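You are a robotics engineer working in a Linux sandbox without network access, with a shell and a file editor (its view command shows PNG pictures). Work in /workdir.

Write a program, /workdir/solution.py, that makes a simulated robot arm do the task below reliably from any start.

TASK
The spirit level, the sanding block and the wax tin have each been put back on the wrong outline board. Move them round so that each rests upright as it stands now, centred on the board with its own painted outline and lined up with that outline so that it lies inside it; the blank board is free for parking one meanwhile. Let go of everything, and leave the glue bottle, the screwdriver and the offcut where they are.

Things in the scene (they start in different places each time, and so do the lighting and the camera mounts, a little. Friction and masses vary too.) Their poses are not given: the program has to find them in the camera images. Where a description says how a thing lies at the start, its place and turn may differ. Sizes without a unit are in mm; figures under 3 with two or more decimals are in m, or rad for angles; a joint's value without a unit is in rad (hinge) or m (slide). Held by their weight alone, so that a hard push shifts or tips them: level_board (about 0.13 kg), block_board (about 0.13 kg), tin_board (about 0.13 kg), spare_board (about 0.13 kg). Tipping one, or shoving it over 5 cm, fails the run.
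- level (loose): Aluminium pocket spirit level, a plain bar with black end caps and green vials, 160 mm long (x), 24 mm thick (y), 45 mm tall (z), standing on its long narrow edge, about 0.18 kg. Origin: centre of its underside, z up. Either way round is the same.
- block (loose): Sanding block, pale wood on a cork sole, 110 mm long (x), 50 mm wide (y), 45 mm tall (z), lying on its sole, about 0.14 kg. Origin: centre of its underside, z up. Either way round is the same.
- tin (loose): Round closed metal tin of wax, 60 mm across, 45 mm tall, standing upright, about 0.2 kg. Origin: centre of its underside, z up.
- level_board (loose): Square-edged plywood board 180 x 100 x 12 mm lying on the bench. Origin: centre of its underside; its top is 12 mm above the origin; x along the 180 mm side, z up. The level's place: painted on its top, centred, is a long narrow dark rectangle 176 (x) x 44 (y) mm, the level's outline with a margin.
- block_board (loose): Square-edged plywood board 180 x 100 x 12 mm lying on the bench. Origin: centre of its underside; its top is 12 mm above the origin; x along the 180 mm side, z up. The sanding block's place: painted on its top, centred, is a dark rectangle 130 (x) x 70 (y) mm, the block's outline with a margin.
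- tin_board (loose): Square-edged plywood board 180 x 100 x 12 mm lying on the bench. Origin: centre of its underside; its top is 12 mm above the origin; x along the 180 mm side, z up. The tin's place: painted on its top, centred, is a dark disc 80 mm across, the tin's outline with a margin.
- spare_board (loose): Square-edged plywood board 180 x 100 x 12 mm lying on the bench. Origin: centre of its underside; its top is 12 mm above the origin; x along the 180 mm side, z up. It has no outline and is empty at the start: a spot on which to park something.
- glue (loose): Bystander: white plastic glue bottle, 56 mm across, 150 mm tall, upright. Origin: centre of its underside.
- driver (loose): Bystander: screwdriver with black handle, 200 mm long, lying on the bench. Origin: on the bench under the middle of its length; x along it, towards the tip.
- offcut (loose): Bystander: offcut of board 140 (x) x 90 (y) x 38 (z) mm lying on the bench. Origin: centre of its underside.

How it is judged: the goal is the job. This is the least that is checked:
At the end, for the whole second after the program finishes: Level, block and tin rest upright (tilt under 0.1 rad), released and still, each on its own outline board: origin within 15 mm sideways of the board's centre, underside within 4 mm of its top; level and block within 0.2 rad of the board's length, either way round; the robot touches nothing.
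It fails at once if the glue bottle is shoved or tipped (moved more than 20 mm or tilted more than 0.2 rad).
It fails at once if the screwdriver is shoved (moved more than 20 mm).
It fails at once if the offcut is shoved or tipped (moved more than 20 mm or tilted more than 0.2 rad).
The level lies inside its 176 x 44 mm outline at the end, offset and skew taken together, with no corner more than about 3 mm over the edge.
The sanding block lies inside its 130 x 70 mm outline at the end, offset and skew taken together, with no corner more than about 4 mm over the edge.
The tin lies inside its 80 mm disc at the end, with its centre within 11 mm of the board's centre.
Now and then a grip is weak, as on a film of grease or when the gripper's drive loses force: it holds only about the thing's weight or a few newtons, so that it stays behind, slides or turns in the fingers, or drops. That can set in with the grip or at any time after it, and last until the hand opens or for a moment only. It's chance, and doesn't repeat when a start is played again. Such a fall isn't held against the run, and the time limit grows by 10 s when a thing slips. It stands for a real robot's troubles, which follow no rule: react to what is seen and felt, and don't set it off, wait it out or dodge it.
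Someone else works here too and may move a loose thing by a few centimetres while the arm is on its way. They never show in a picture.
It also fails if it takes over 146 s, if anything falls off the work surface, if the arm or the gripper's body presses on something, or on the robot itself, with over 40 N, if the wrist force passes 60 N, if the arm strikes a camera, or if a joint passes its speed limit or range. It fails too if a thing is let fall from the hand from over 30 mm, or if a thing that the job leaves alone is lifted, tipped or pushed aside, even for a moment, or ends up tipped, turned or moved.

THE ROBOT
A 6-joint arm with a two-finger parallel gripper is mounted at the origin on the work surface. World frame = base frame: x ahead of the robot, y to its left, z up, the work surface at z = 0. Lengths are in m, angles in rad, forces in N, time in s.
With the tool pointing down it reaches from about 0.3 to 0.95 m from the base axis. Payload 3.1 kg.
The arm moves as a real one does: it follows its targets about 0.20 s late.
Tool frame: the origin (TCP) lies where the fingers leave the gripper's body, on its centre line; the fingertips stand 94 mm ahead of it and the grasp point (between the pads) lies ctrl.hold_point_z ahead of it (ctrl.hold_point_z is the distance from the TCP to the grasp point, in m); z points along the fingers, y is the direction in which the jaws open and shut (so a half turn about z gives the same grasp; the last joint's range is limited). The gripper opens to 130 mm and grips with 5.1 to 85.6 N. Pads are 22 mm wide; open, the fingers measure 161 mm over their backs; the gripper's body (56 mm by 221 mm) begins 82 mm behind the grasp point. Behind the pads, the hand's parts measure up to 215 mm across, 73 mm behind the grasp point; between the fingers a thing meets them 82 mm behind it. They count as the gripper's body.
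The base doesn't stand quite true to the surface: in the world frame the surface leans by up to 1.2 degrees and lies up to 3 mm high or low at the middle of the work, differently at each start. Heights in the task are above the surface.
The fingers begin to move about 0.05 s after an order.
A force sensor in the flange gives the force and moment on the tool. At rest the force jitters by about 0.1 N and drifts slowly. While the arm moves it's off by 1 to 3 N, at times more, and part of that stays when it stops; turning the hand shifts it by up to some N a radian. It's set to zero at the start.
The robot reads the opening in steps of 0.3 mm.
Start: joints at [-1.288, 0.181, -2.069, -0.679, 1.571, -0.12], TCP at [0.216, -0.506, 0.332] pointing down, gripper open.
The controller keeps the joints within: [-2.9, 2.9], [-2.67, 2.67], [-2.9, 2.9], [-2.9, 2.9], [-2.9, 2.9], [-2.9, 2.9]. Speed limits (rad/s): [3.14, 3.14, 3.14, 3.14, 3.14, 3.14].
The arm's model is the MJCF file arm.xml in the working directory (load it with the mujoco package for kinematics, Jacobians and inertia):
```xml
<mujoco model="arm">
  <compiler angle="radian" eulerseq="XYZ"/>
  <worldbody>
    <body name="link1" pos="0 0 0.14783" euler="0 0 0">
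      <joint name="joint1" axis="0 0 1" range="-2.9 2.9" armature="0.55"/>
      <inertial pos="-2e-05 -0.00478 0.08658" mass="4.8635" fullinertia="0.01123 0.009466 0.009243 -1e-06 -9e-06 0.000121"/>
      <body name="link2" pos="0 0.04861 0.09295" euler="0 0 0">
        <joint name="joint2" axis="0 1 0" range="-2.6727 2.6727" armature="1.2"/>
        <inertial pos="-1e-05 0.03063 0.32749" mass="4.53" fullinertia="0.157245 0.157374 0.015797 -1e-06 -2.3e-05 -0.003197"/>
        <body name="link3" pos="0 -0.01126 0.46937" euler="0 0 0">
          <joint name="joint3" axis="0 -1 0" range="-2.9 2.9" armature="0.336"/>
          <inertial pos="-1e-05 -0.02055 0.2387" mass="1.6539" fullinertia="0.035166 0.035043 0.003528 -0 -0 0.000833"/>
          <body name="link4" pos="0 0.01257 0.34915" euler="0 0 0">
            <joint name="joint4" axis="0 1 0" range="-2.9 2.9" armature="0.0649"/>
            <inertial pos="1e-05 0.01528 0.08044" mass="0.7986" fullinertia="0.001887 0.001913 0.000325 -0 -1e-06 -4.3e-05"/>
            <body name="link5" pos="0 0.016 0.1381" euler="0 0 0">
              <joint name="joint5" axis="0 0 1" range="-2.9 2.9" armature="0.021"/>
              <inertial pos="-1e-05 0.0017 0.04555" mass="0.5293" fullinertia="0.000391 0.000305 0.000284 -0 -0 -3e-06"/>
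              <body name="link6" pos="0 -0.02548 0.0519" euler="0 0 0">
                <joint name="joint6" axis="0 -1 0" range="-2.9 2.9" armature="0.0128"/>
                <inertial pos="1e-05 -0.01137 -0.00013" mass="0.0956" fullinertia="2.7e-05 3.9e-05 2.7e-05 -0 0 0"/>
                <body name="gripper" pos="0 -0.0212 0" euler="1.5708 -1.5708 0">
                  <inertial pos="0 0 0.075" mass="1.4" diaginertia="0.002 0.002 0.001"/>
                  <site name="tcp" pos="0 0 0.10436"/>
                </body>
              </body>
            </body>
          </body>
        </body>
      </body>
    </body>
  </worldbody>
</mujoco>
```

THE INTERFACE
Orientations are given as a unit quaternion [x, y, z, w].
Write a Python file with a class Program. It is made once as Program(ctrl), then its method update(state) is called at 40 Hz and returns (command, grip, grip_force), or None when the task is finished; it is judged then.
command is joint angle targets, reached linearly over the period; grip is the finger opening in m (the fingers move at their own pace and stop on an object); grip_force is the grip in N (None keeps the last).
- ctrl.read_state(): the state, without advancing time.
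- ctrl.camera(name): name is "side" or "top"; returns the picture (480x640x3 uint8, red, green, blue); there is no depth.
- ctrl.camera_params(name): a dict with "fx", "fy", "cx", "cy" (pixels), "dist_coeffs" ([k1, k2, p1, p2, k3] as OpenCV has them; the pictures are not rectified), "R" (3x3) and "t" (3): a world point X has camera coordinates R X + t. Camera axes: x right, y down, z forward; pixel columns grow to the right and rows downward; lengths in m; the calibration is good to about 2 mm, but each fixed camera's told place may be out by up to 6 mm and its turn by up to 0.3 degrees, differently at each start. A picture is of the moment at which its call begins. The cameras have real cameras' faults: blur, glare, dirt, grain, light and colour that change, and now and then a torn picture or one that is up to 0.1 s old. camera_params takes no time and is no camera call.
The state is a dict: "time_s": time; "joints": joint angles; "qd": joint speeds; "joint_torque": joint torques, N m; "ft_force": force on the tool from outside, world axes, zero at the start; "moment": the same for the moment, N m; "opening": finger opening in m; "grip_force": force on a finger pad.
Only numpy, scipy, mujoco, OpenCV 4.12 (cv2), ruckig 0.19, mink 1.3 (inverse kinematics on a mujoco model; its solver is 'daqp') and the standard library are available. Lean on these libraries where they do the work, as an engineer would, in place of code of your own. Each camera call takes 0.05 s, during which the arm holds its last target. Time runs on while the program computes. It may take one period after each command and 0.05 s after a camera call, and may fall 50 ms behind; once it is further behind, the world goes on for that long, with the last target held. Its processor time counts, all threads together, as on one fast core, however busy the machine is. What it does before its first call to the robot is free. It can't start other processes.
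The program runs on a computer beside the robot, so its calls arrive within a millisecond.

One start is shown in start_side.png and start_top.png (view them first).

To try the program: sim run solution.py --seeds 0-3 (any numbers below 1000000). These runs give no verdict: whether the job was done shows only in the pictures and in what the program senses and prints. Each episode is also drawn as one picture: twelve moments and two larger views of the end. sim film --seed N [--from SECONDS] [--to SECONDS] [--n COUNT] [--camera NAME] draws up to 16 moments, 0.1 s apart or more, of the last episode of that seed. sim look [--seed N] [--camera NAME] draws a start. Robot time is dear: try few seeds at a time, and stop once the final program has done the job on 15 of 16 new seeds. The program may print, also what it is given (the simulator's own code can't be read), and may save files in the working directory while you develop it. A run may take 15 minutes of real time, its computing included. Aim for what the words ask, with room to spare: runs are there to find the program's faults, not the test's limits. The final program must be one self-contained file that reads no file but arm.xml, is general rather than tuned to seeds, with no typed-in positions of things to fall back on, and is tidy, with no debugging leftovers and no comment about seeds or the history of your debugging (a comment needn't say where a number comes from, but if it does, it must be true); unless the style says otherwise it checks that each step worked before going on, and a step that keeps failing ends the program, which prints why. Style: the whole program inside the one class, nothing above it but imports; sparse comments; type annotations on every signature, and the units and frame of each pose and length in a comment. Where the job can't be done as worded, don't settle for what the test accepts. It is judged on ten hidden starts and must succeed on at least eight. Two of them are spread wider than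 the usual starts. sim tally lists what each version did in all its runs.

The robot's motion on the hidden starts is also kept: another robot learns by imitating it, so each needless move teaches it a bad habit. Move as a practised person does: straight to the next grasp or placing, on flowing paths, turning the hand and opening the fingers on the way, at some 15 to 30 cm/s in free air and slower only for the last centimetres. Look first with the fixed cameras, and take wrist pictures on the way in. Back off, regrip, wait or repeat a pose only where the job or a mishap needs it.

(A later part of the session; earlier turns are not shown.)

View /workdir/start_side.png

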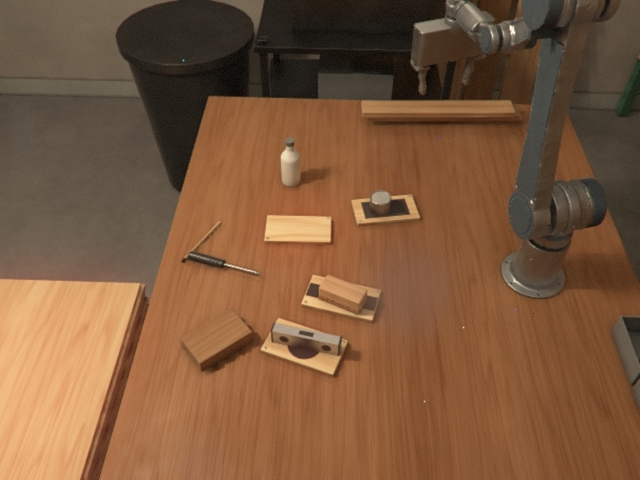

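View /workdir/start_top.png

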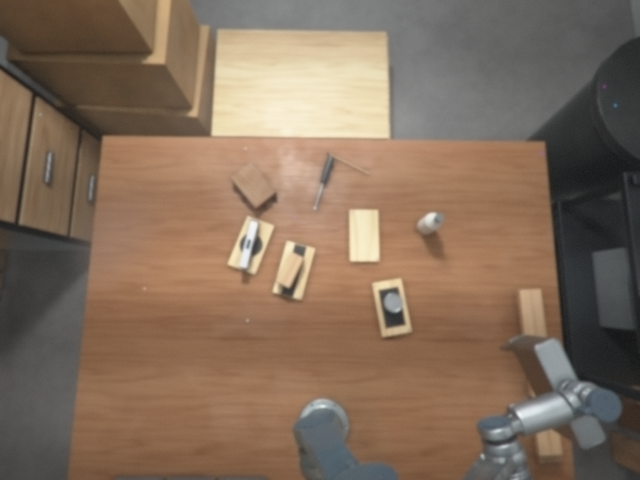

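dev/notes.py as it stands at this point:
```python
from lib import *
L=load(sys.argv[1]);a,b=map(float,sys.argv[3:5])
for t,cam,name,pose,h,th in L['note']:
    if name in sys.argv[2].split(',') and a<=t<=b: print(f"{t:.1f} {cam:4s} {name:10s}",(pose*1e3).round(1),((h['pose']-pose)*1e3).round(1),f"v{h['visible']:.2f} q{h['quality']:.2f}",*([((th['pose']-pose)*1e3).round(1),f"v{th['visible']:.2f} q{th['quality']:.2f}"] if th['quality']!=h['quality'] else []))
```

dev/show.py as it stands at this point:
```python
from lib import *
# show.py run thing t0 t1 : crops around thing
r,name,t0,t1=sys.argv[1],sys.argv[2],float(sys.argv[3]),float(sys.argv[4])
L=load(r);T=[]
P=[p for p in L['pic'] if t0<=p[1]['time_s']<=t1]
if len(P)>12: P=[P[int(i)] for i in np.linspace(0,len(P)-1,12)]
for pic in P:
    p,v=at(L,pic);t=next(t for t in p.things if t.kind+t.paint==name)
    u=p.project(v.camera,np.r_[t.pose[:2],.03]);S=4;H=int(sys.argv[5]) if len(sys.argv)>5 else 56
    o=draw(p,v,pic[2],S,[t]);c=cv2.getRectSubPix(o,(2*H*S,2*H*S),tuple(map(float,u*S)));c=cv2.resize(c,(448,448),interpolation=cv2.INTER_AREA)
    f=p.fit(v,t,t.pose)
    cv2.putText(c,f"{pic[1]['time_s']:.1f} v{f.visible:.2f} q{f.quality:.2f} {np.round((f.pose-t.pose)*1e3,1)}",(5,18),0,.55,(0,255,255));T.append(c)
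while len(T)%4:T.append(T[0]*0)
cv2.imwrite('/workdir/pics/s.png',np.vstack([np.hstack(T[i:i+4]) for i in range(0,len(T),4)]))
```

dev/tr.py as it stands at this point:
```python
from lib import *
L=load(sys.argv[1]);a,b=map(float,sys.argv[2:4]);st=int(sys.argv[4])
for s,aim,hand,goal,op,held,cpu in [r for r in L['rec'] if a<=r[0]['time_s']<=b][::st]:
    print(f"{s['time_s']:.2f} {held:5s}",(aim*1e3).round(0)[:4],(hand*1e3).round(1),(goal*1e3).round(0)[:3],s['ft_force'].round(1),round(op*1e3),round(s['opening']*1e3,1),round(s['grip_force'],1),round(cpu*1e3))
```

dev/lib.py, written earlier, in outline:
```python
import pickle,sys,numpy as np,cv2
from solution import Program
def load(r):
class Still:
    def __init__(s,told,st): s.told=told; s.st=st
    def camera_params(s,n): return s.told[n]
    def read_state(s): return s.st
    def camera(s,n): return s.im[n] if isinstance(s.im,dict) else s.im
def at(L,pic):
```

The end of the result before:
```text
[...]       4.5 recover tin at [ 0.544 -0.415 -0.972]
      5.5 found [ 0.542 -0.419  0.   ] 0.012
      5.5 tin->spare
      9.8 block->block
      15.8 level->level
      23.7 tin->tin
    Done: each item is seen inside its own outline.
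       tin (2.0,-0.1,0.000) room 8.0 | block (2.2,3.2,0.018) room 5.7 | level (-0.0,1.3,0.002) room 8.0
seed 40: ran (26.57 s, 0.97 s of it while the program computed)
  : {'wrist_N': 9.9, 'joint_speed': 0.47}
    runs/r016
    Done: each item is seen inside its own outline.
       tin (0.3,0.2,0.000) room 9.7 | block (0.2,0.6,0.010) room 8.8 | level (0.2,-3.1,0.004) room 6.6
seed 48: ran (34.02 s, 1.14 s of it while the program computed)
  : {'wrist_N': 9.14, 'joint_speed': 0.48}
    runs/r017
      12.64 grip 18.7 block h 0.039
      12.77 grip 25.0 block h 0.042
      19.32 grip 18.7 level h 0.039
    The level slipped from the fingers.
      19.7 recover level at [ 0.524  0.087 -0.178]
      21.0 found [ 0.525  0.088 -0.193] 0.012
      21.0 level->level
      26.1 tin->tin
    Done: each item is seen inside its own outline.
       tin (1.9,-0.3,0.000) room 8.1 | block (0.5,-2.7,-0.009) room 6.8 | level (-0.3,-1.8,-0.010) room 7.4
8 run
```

```bash
cd /workdir; python dev/notes.py 13 level 15 20;python dev/notes.py 14 block,boardblock 8 22 | awk 'NR%3==0'; python dev/show.py 13 level 15 20; ls -t pics | head -9
```

View /workdir/pics/s.png

```bash
cd /workdir; cp $(ls -t pics/film_*_32.png | head -1) pics/f.png
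```

View /workdir/pics/f.png

```text
15.1 side level      [ 448.3 -251.5  204.2] [-0.  -0.2 -0.9] v1.00 q0.67
15.6 side level      [ 448.3 -251.6  204. ] [0.  0.1 2. ] v1.00 q0.70
16.0 side level      [ 448.3 -251.6  204.4] [ 0.  -0.1  1.6] v1.00 q0.66
16.4 side level      [ 448.3 -251.6  204.8] [0.  0.  0.1] v1.00 q0.70
16.8 side level      [ 448.3 -251.8  204.9] [-0.   0.1 -0.4] v1.00 q0.68
17.2 top  level      [ 448.3 -251.8  204.8] [ -3.2   2.4 -22.4] v1.00 q0.34
17.6 top  level      [ 448.  -251.4  202.6] [ -2.    2.5 -23.8] v1.00 q0.36
18.1 side level      [ 447.8 -250.8  199.5] [ 2.7 -5.4 84. ] v0.41 q0.55
18.2 side level      [ 447.8 -250.8  199.5] [  3.4  -6.2 105. ] v0.39 q0.53
18.6 side level      [ 451.1 -257.   304.6] [ -2.9   4.6 -97. ] v0.69 q0.63
18.7 side level      [ 451.1 -257.   304.6] [ -2.7   4.7 -94.8] v0.69 q0.65
19.1 side level      [ 448.5 -252.3  209.8] [ 0.   0.7 -3.1] v0.73 q0.75
19.6 side level      [ 448.5 -252.   208.3] [-0.1 -0.5 -1.7] v0.60 q0.66
8.9 side block      [ 684.2 -164.4 -180.3] [0.2 0.1 4.7] v0.95 q0.70
9.4 side boardblock [703.6 136.2 118.2] [0.1 0.  1.1] v1.00 q0.83
10.2 side block      [ 682.5 -165.4 -178.2] [0.  0.1 7.8] v0.95 q0.69
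10.7 side boardblock [703.7 136.2 118.8] [0.  0.  0.1] v1.00 q0.83
11.5 side block      [ 682.3 -165.3 -177.1] [ -0.4   0.2 -19.1] v0.57 q0.68
12.7 side boardblock [704.8 133.5 118.9] [ 0.  -0.  -0.1] v1.00 q0.84
14.0 side boardblock [704.8 133.5 118.5] [-0.1 -1.3  7.2] v0.60 q0.70
15.3 top  block      [704.2 130.4 101.6] [-0.6  0.1 -7.9] v0.42 q0.59
15.7 top  boardblock [704.8 132.9 120.1] [-1.6  1.9  3.1] v0.26 q0.73
16.5 side block      [703.8 130.7  84.4] [  2.9   2.  -31.2] v1.00 q0.73
16.9 side boardblock [705.4 132.1 119.7] [ 0.2 -0.2 -1.5] v0.65 q0.80
17.8 side block      [706.9 131.6  58.1] [-0.   0.2 -3.4] v1.00 q0.74
18.8 side boardblock [705.7 131.8 118.6] [0.  0.  0.2] v0.64 q0.80
19.6 side block      [707.1 131.7  56.2] [ 0.  0. -1.] v1.00 q0.74
20.1 side boardblock [705.7 131.9 118.7] [ 0.   0.  -0.4] v0.65 q0.80
21.5 side block      [707.2 131.7  55.7] [-0.   0.  -0.3] v1.00 q0.73
21.9 side boardblock [705.7 131.9 118.3] [-0.  0.  0.] v0.65 q0.79
s.png
film_87_48.png
film_87_40.png
film_87_34.png
film_87_32.png
film_87_31.png
film_87_20.png
film_87_16.png
film_87_12.png
```

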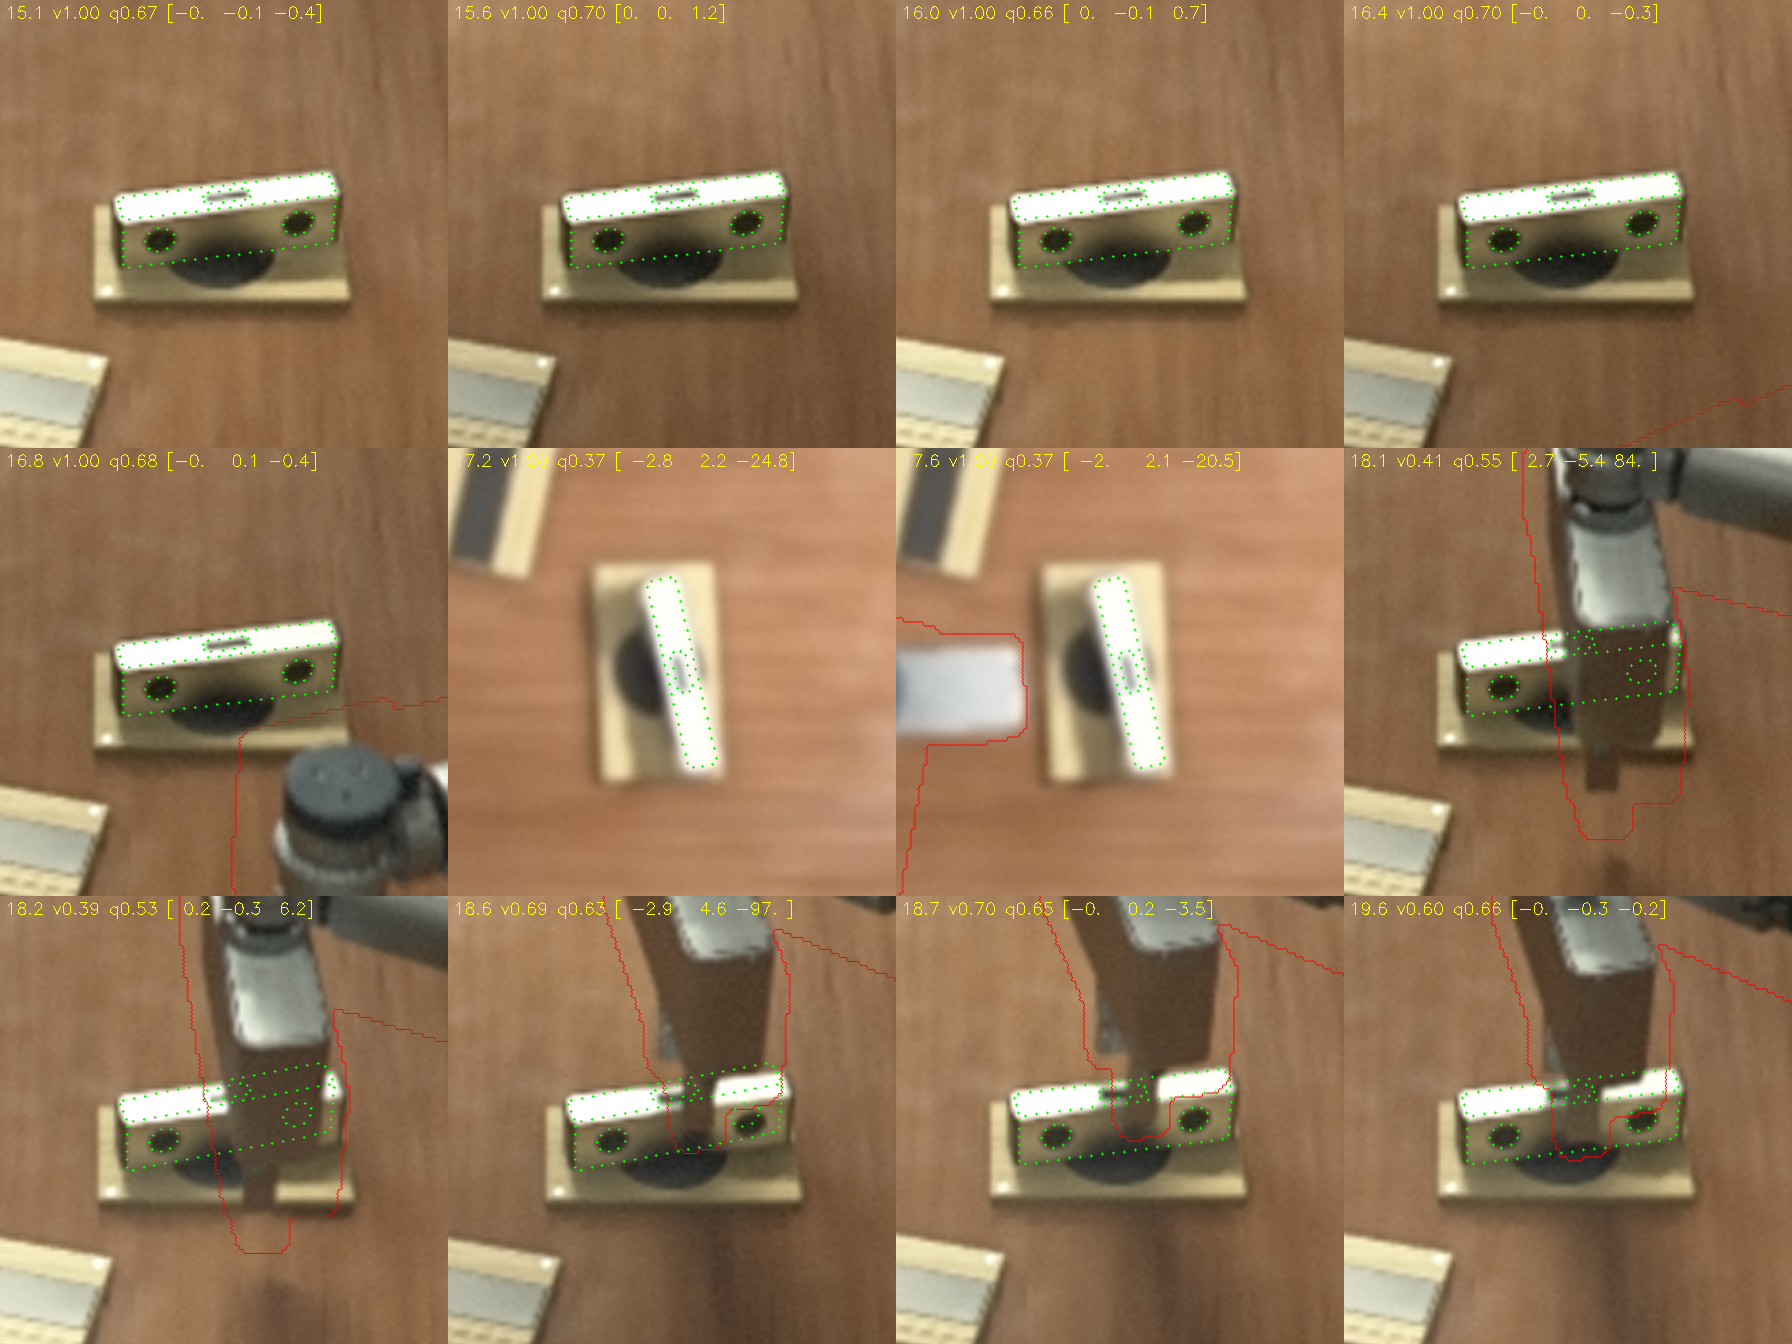

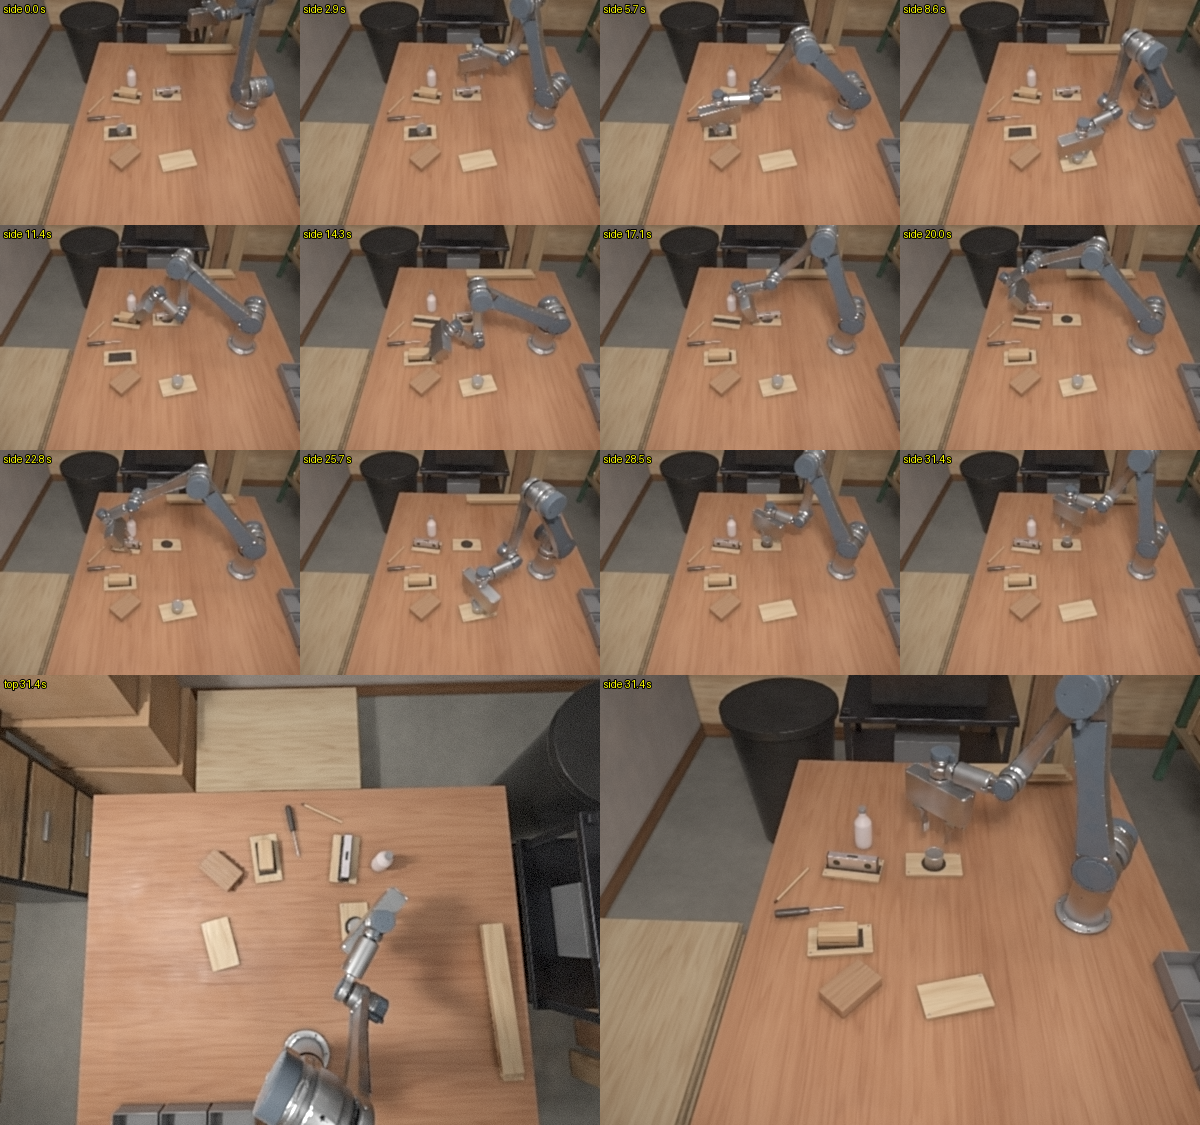

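```bash
cd /workdir; python dev/tr.py 14 11.6 15.6 3; python dev/show.py 14 block 11 17
```

View /workdir/pics/s.png

```text
11.60       [ 658. -161.   51. -179.] [ 656.8 -159.4   66.4 -178.2 -695.8] [ 658. -161.   38.] [0.1 0.1 0.9] 90 89.9 0.0 12
11.68       [ 658. -161.   45. -179.] [ 657.4 -159.9   61.5 -177.2 -698.1] [ 658. -161.   38.] [0.4 0.6 1.1] 90 89.9 0.0 9
11.75       [ 658. -161.   40. -179.] [ 657.6 -160.2   55.9 -177.2 -698.8] [ 658. -161.   38.] [ 0.4 -0.2  1. ] 90 89.9 0.0 8
11.82       [ 658. -161.   38. -179.] [ 657.6 -160.5   50.5 -177.5 -699.2] [ 658. -161.   38.] [-0.5 -0.4  0.9] 90 89.9 0.0 1
11.90       [ 658. -161.   38. -179.] [ 657.6 -160.6   45.5 -177.8 -699. ] [ 658. -161.   38.] [-0.6 -0.4  0.6] 90 89.9 0.0 1
12.03       [ 658. -161.   38. -181.] [ 657.6 -160.8   40.6 -178.1 -699.3] [ 658. -161.   38.] [-0.7  0.5  0.7] 0 89.9 0.0 1
12.10       [ 658. -161.   38. -181.] [ 657.6 -160.8   39.4 -177.9 -699.7] [ 658. -161.   38.] [-0.4  0.4  1.2] 0 83.4 0.0 1
12.18       [ 658. -161.   38. -181.] [ 657.7 -160.8   38.9 -178.6 -700.1] [ 658. -161.   38.] [-0.1  0.1  1.3] 0 64.5 0.0 1
12.25       [ 658. -161.   38. -181.] [ 657.7 -160.8   38.7 -179.  -700.8] [ 658. -161.   38.] [-0.5  0.1  2.1] 0 50.5 24.5 1
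12.38 block [ 658. -161.   44. -181.] [ 657.8 -160.7   39.1 -179.5 -701.3] [ 658. -161.   72.] [-0.7 -0.1  2.5] 0 50.5 24.5 1
12.45 block [ 658. -161.   55. -180.] [ 657.8 -160.7   39.1 -179.9 -701.1] [678. 130.  72.] [-0.3  0.1 -0.9] 0 50.5 24.5 1
12.53 block [ 659. -159.   65. -174.] [ 657.8 -160.8   41.7 -180.3 -699.9] [678. 130.  72.] [-0.1 -0.2 -1.9] 0 50.5 24.5 1
12.60 block [ 660. -154.   71. -160.] [ 658.  -160.9   48.3 -180.4 -699.7] [678. 130.  72.] [-0.5 -0.3 -1.9] 0 50.5 24.5 1
12.68 block [ 661. -146.   72. -144.] [ 658.4 -160.7   56.5 -177.4 -700.8] [678. 130.  72.] [-0.1  0.4 -1. ] 0 50.5 24.5 1
12.80 block [ 662. -122.   72. -117.] [ 659.6 -154.8   66.5 -162.4 -701.9] [678. 130.  72.] [ 0.5 -0.5 -0.4] 0 50.5 24.5 1
12.88 block [ 663. -104.   72. -101.] [ 660.4 -146.8   69.2 -149.6 -701.4] [678. 130.  72.] [-0.3 -0.7 -0.7] 0 50.5 24.5 7
12.95 block [664. -83.  72. -85.] [ 661.4 -133.6   70.  -132.9 -699.3] [678. 130.  72.] [-0.1 -0.7  0.5] 0 50.5 24.5 1
13.03 block [665. -63.  72. -69.] [ 662.5 -117.6   69.9 -117.  -696.6] [678. 130.  72.] [-0.5 -0.9  0. ] 0 50.5 24.5 1
13.10 block [666. -43.  72. -53.] [ 663.7  -99.7   70.3 -100.5 -696.4] [678. 130.  72.] [-0.4 -0.9 -0.4] 0 50.5 24.5 1
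13.22 block [668.  -9.  72. -26.] [ 665.7  -67.9   70.7  -72.4 -696.6] [678. 130.  72.] [ 0.7  0.3 -1.2] 0 50.5 24.5 1
13.30 block [669.  11.  72. -10.] [ 666.7  -49.    71.1  -57.5 -696.9] [678. 130.  72.] [ 0.   0.7 -1.1] 0 50.5 24.5 1
13.38 block [670.  31.  72.   6.] [ 667.7  -29.6   71.2  -42.9 -696.9] [678. 130.  72.] [ 0.7 -1.6 -0.2] 0 50.5 24.5 1
13.45 block [671.  51.  72.  22.] [ 668.1   -8.4   71.   -26.  -695.8] [678. 130.  72.] [ 0.6 -0.3 -0.2] 0 50.5 24.5 1
13.53 block [672.  71.  72.  38.] [ 668.8   12.6   71.4   -9.1 -697.3] [678. 130.  72.] [ 0.3 -0.1 -1. ] 0 50.5 24.5 2
13.65 block [674. 101.  72.  64.] [ 670.1   47.2   71.3   19.2 -697.7] [678. 130.  72.] [ 0.1 -0.3  0.1] 0 50.5 24.5 1
13.72 block [675. 114.  71.  79.] [ 670.9   64.7   70.9   33.4 -696.9] [678. 130.  39.] [ 0.2 -3.3 -0.4] 0 50.5 24.5 8
13.80 block [676. 123.  66.  95.] [ 671.9   83.    70.9   49.5 -697.2] [678. 130.  39.] [ 0.3 -0.4 -0.6] 0 50.5 24.5 1
13.88 block [677. 128.  57. 110.] [ 672.9  101.3   71.2   68.1 -699.7] [678. 130.  39.] [-0.3  2.9  0.3] 0 50.5 24.5 1
13.95 block [678. 130.  51. 118.] [ 674.3  113.1   69.1   84.  -702.4] [678. 130.  39.] [ 0.5  2.  -0. ] 0 50.5 24.5 2
14.07 block [678. 130.  44. 119.] [ 675.9  124.2   59.   102.3 -698.4] [678. 130.  19.] [ 0.8  0.5 -0. ] 0 50.5 24.5 1
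14.15 block [678. 130.  43. 120.] [ 676.6  126.9   53.2  109.2 -697.6] [678. 130.  19.] [-0.3  0.1 -0.9] 0 50.5 24.5 1
14.22 block [678. 130.  42. 120.] [ 677.1  128.1   48.7  113.4 -697.9] [678. 130.  19.] [ 0.   0.4 -0.1] 0 50.5 24.5 1
14.30 block [678. 130.  41. 120.] [ 677.5  128.6   45.7  115.9 -698.7] [678. 130.  19.] [ 0.1 -0.2 -1. ] 0 50.5 24.5 1
14.38 block [678. 130.  40. 120.] [ 677.7  128.5   43.7  117.3 -699.4] [678. 130.  19.] [-0.  -0.1 -0.3] 0 50.5 24.5 1
14.45 block [678. 130.  39. 120.] [ 678.   128.1   42.2  118.1 -700. ] [678. 130.  19.] [ 0.1  0.2 -0.1] 0 50.5 24.5 1
14.53 block [678. 130.  38. 120.] [ 678.1  128.2   40.9  118.3 -700.3] [678. 130.  19.] [0.1 0.3 0. ] 0 50.5 24.5 1
14.60 block [678. 130.  37. 120.] [ 678.1  128.2   39.8  118.2 -700.6] [678. 130.  19.] [ 0.   0.8 -0.4] 0 50.5 24.5 1
14.68 block [678. 130.  35. 120.] [ 678.2  128.1   38.7  118.  -700.8] [678. 130.  19.] [ 0.1  0.3 -0.2] 0 50.5 24.5 1
14.75       [678. 130.  38. 120.] [ 678.5  128.    38.4  119.5 -703. ] [678. 130.  38.] [-0.8  0.5  3.5] 66 50.5 24.5 2
14.82       [678. 130.  38. 120.] [ 678.6  128.1   38.1  119.1 -704.1] [678. 130.  38.] [ 1.1  0.2 -0.1] 66 52.7 0.0 1
14.95       [678. 130.  44. 120.] [ 678.5  128.9   37.9  120.  -703.8] [678. 130.  92.] [1.  0.8 0.8] 66 64.8 0.0 1
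15.03       [678. 130.  55. 120.] [ 678.4  129.2   38.   120.4 -701.7] [678. 130.  92.] [ 0.5  0.2 -0.4] 66 65.9 0.0 9
15.10       [678. 130.  69. 120.] [ 678.2  129.4   41.4  120.6 -700.6] [678. 130.  92.] [-0.5  0.  -0.2] 66 65.9 0.0 8
15.18       [678. 130.  82. 120.] [ 678.2  129.6   48.8  120.7 -700.1] [ 455. -193.   92.] [ 0.4  0.4 -0.2] 66 65.9 0.0 1
15.25       [678. 129.  89. 120.] [ 678.5  129.7   59.5  120.8 -701.2] [ 455. -193.   92.] [-0.2  1.   0.8] 66 65.9 0.0 1
15.38       [673. 123.  92. 123.] [ 678.6  129.8   76.7  120.8 -702.4] [ 455. -192.   92.] [ 0.5 -0.2  0.8] 64 65.9 0.0 1
15.45       [666. 114.  92. 126.] [ 677.1  129.9   83.1  122.7 -696.1] [ 455. -192.   92.] [ 0.9 -0.5  0.6] 64 64.8 0.0 8
15.53       [657. 103.  92. 128.] [ 673.7  129.8   87.1  127.5 -682.8] [ 455. -192.   92.] [0.5 7.2 0.3] 64 64.3 0.0 10
15.60       [649.  90.  92. 130.] [ 669.   122.6   89.1  129.2 -660.6] [ 455. -192.   92.] [1.4 0.7 0.6] 64 64.0 0.0 1
```

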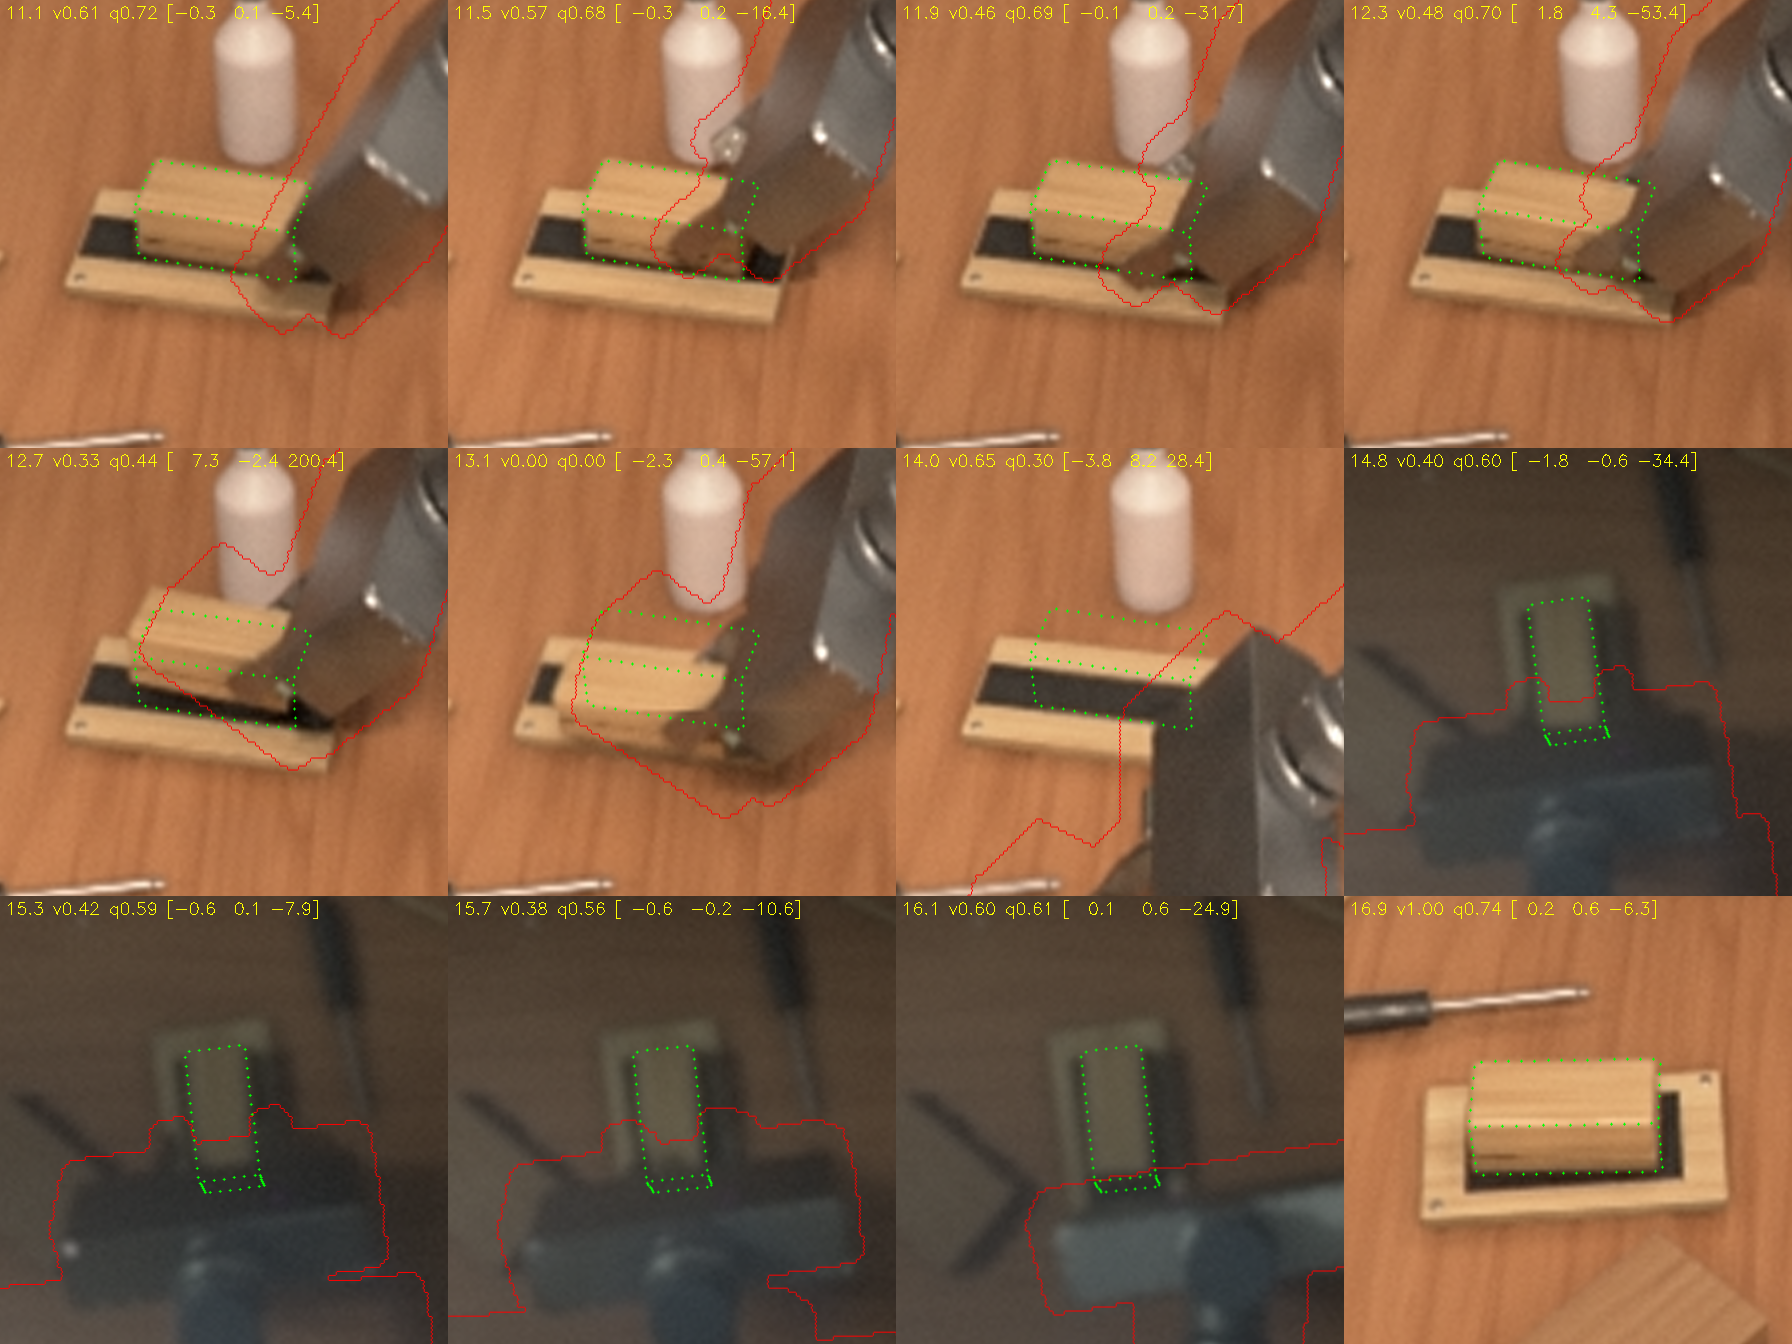

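```bash
cd /workdir; cat > dev/stat.py <<'E'
from lib import *
from multiprocessing import Pool
def one(r):
    L=load(r);out=[]
    for t,cam,name,pose,h,th in L['note']:
        if name in('tin','block','level') and h['visible']>.8 and r>=10: out.append(('present',name,cam,h['quality']))
    first={k:(po,b) for k,po,b,pa in L['pic'][8][4]}
    for pic in L['pic'][8::3]:
        p,v=at(L,pic)
        for k in p.ITEMS:
            t=p.named(k)
            if np.linalg.norm(t.pose[:2]-first[k][0][:2])>.15 :
                if r<10 and p.held is not t:
                    f=p.fit(v,t,t.pose)
                    if f.visible>.8: out.append(('present',k,v.camera,f.quality))
                t.pose,keep=first[k][0].copy(),t.pose
                f=p.fit(v,t,t.pose)
                if f.visible>.8:
                    out.append(('absent',k,v.camera,f.quality))
                    g=p.fit(v,t,p.search([v],t,.1,p.all_yaws(k))[1])
                    if g.visible>.6 and np.linalg.norm(g.pose[:2]-keep[:2])>.08: out.append(('bestfalse',k,v.camera,g.quality))
                t.pose=keep
    R=L['rec'];F=np.array([x[0]['ft_force'][2] for x in R])
    for i in range(25,len(R)):
        s,aim,hand,goal=R[i][:4]
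        if hand[2]>aim[2]+.002 and .046<hand[2]<.1 and np.linalg.norm((goal-aim)[:2])<.03: out.append(('fz','','',F[i]-np.median(F[i-20:i])))
    out+= [('cpu','','',x[6]*1e3) for x in R[1:]]
    return out
D={}
for o in Pool(4).map(one,[0,1,2,3,4,6,7,9,10,11,12,13,14,15,16,17]):
    for x in o: D.setdefault(x[:3],[]).append(x[3])
for k in sorted(D): print(k,len(D[k]),np.percentile(D[k],[0,1,5,50,95,99,100]).round(2))
E
OMP_NUM_THREADS=1 python dev/stat.py
```

```text
('absent', 'block', 'side') 39 [0.09 0.09 0.09 0.2  0.32 0.35 0.36]
('absent', 'block', 'top') 13 [0.08 0.09 0.1  0.25 0.29 0.33 0.34]
('absent', 'level', 'side') 49 [0.03 0.03 0.03 0.08 0.21 0.25 0.27]
('absent', 'level', 'top') 6 [0.04 0.04 0.04 0.08 0.14 0.14 0.14]
('absent', 'tin', 'side') 46 [0.03 0.03 0.04 0.06 0.12 0.12 0.12]
('absent', 'tin', 'top') 12 [0.04 0.04 0.05 0.07 0.28 0.28 0.28]
('bestfalse', 'block', 'side') 39 [0.31 0.31 0.32 0.39 0.46 0.46 0.46]
('bestfalse', 'block', 'top') 12 [0.3  0.3  0.3  0.35 0.39 0.39 0.39]
('bestfalse', 'level', 'side') 45 [0.06 0.06 0.08 0.17 0.28 0.35 0.35]
('bestfalse', 'level', 'top') 6 [0.11 0.11 0.13 0.23 0.29 0.3  0.3 ]
('bestfalse', 'tin', 'side') 40 [0.11 0.11 0.12 0.18 0.3  0.31 0.31]
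('bestfalse', 'tin', 'top') 9 [0.1  0.11 0.12 0.24 0.3  0.32 0.32]
('cpu', '', '') 16080 [ 0.    0.36  0.57  1.29 12.44 17.49 87.55]
('fz', '', '') 3232 [-2.74 -1.38 -0.92  0.11  1.23  1.87  3.05]
('present', 'block', 'side') 246 [0.56 0.57 0.61 0.72 0.79 0.81 0.83]
('present', 'block', 'top') 63 [0.35 0.36 0.39 0.52 0.78 0.86 0.87]
('present', 'level', 'side') 201 [0.5  0.56 0.67 0.8  0.88 0.91 0.91]
('present', 'level', 'top') 63 [0.32 0.33 0.35 0.62 0.78 0.83 0.85]
('present', 'tin', 'side') 271 [0.33 0.38 0.45 0.68 0.76 0.78 0.79]
('present', 'tin', 'top') 38 [0.29 0.32 0.38 0.48 0.62 0.65 0.66]
```

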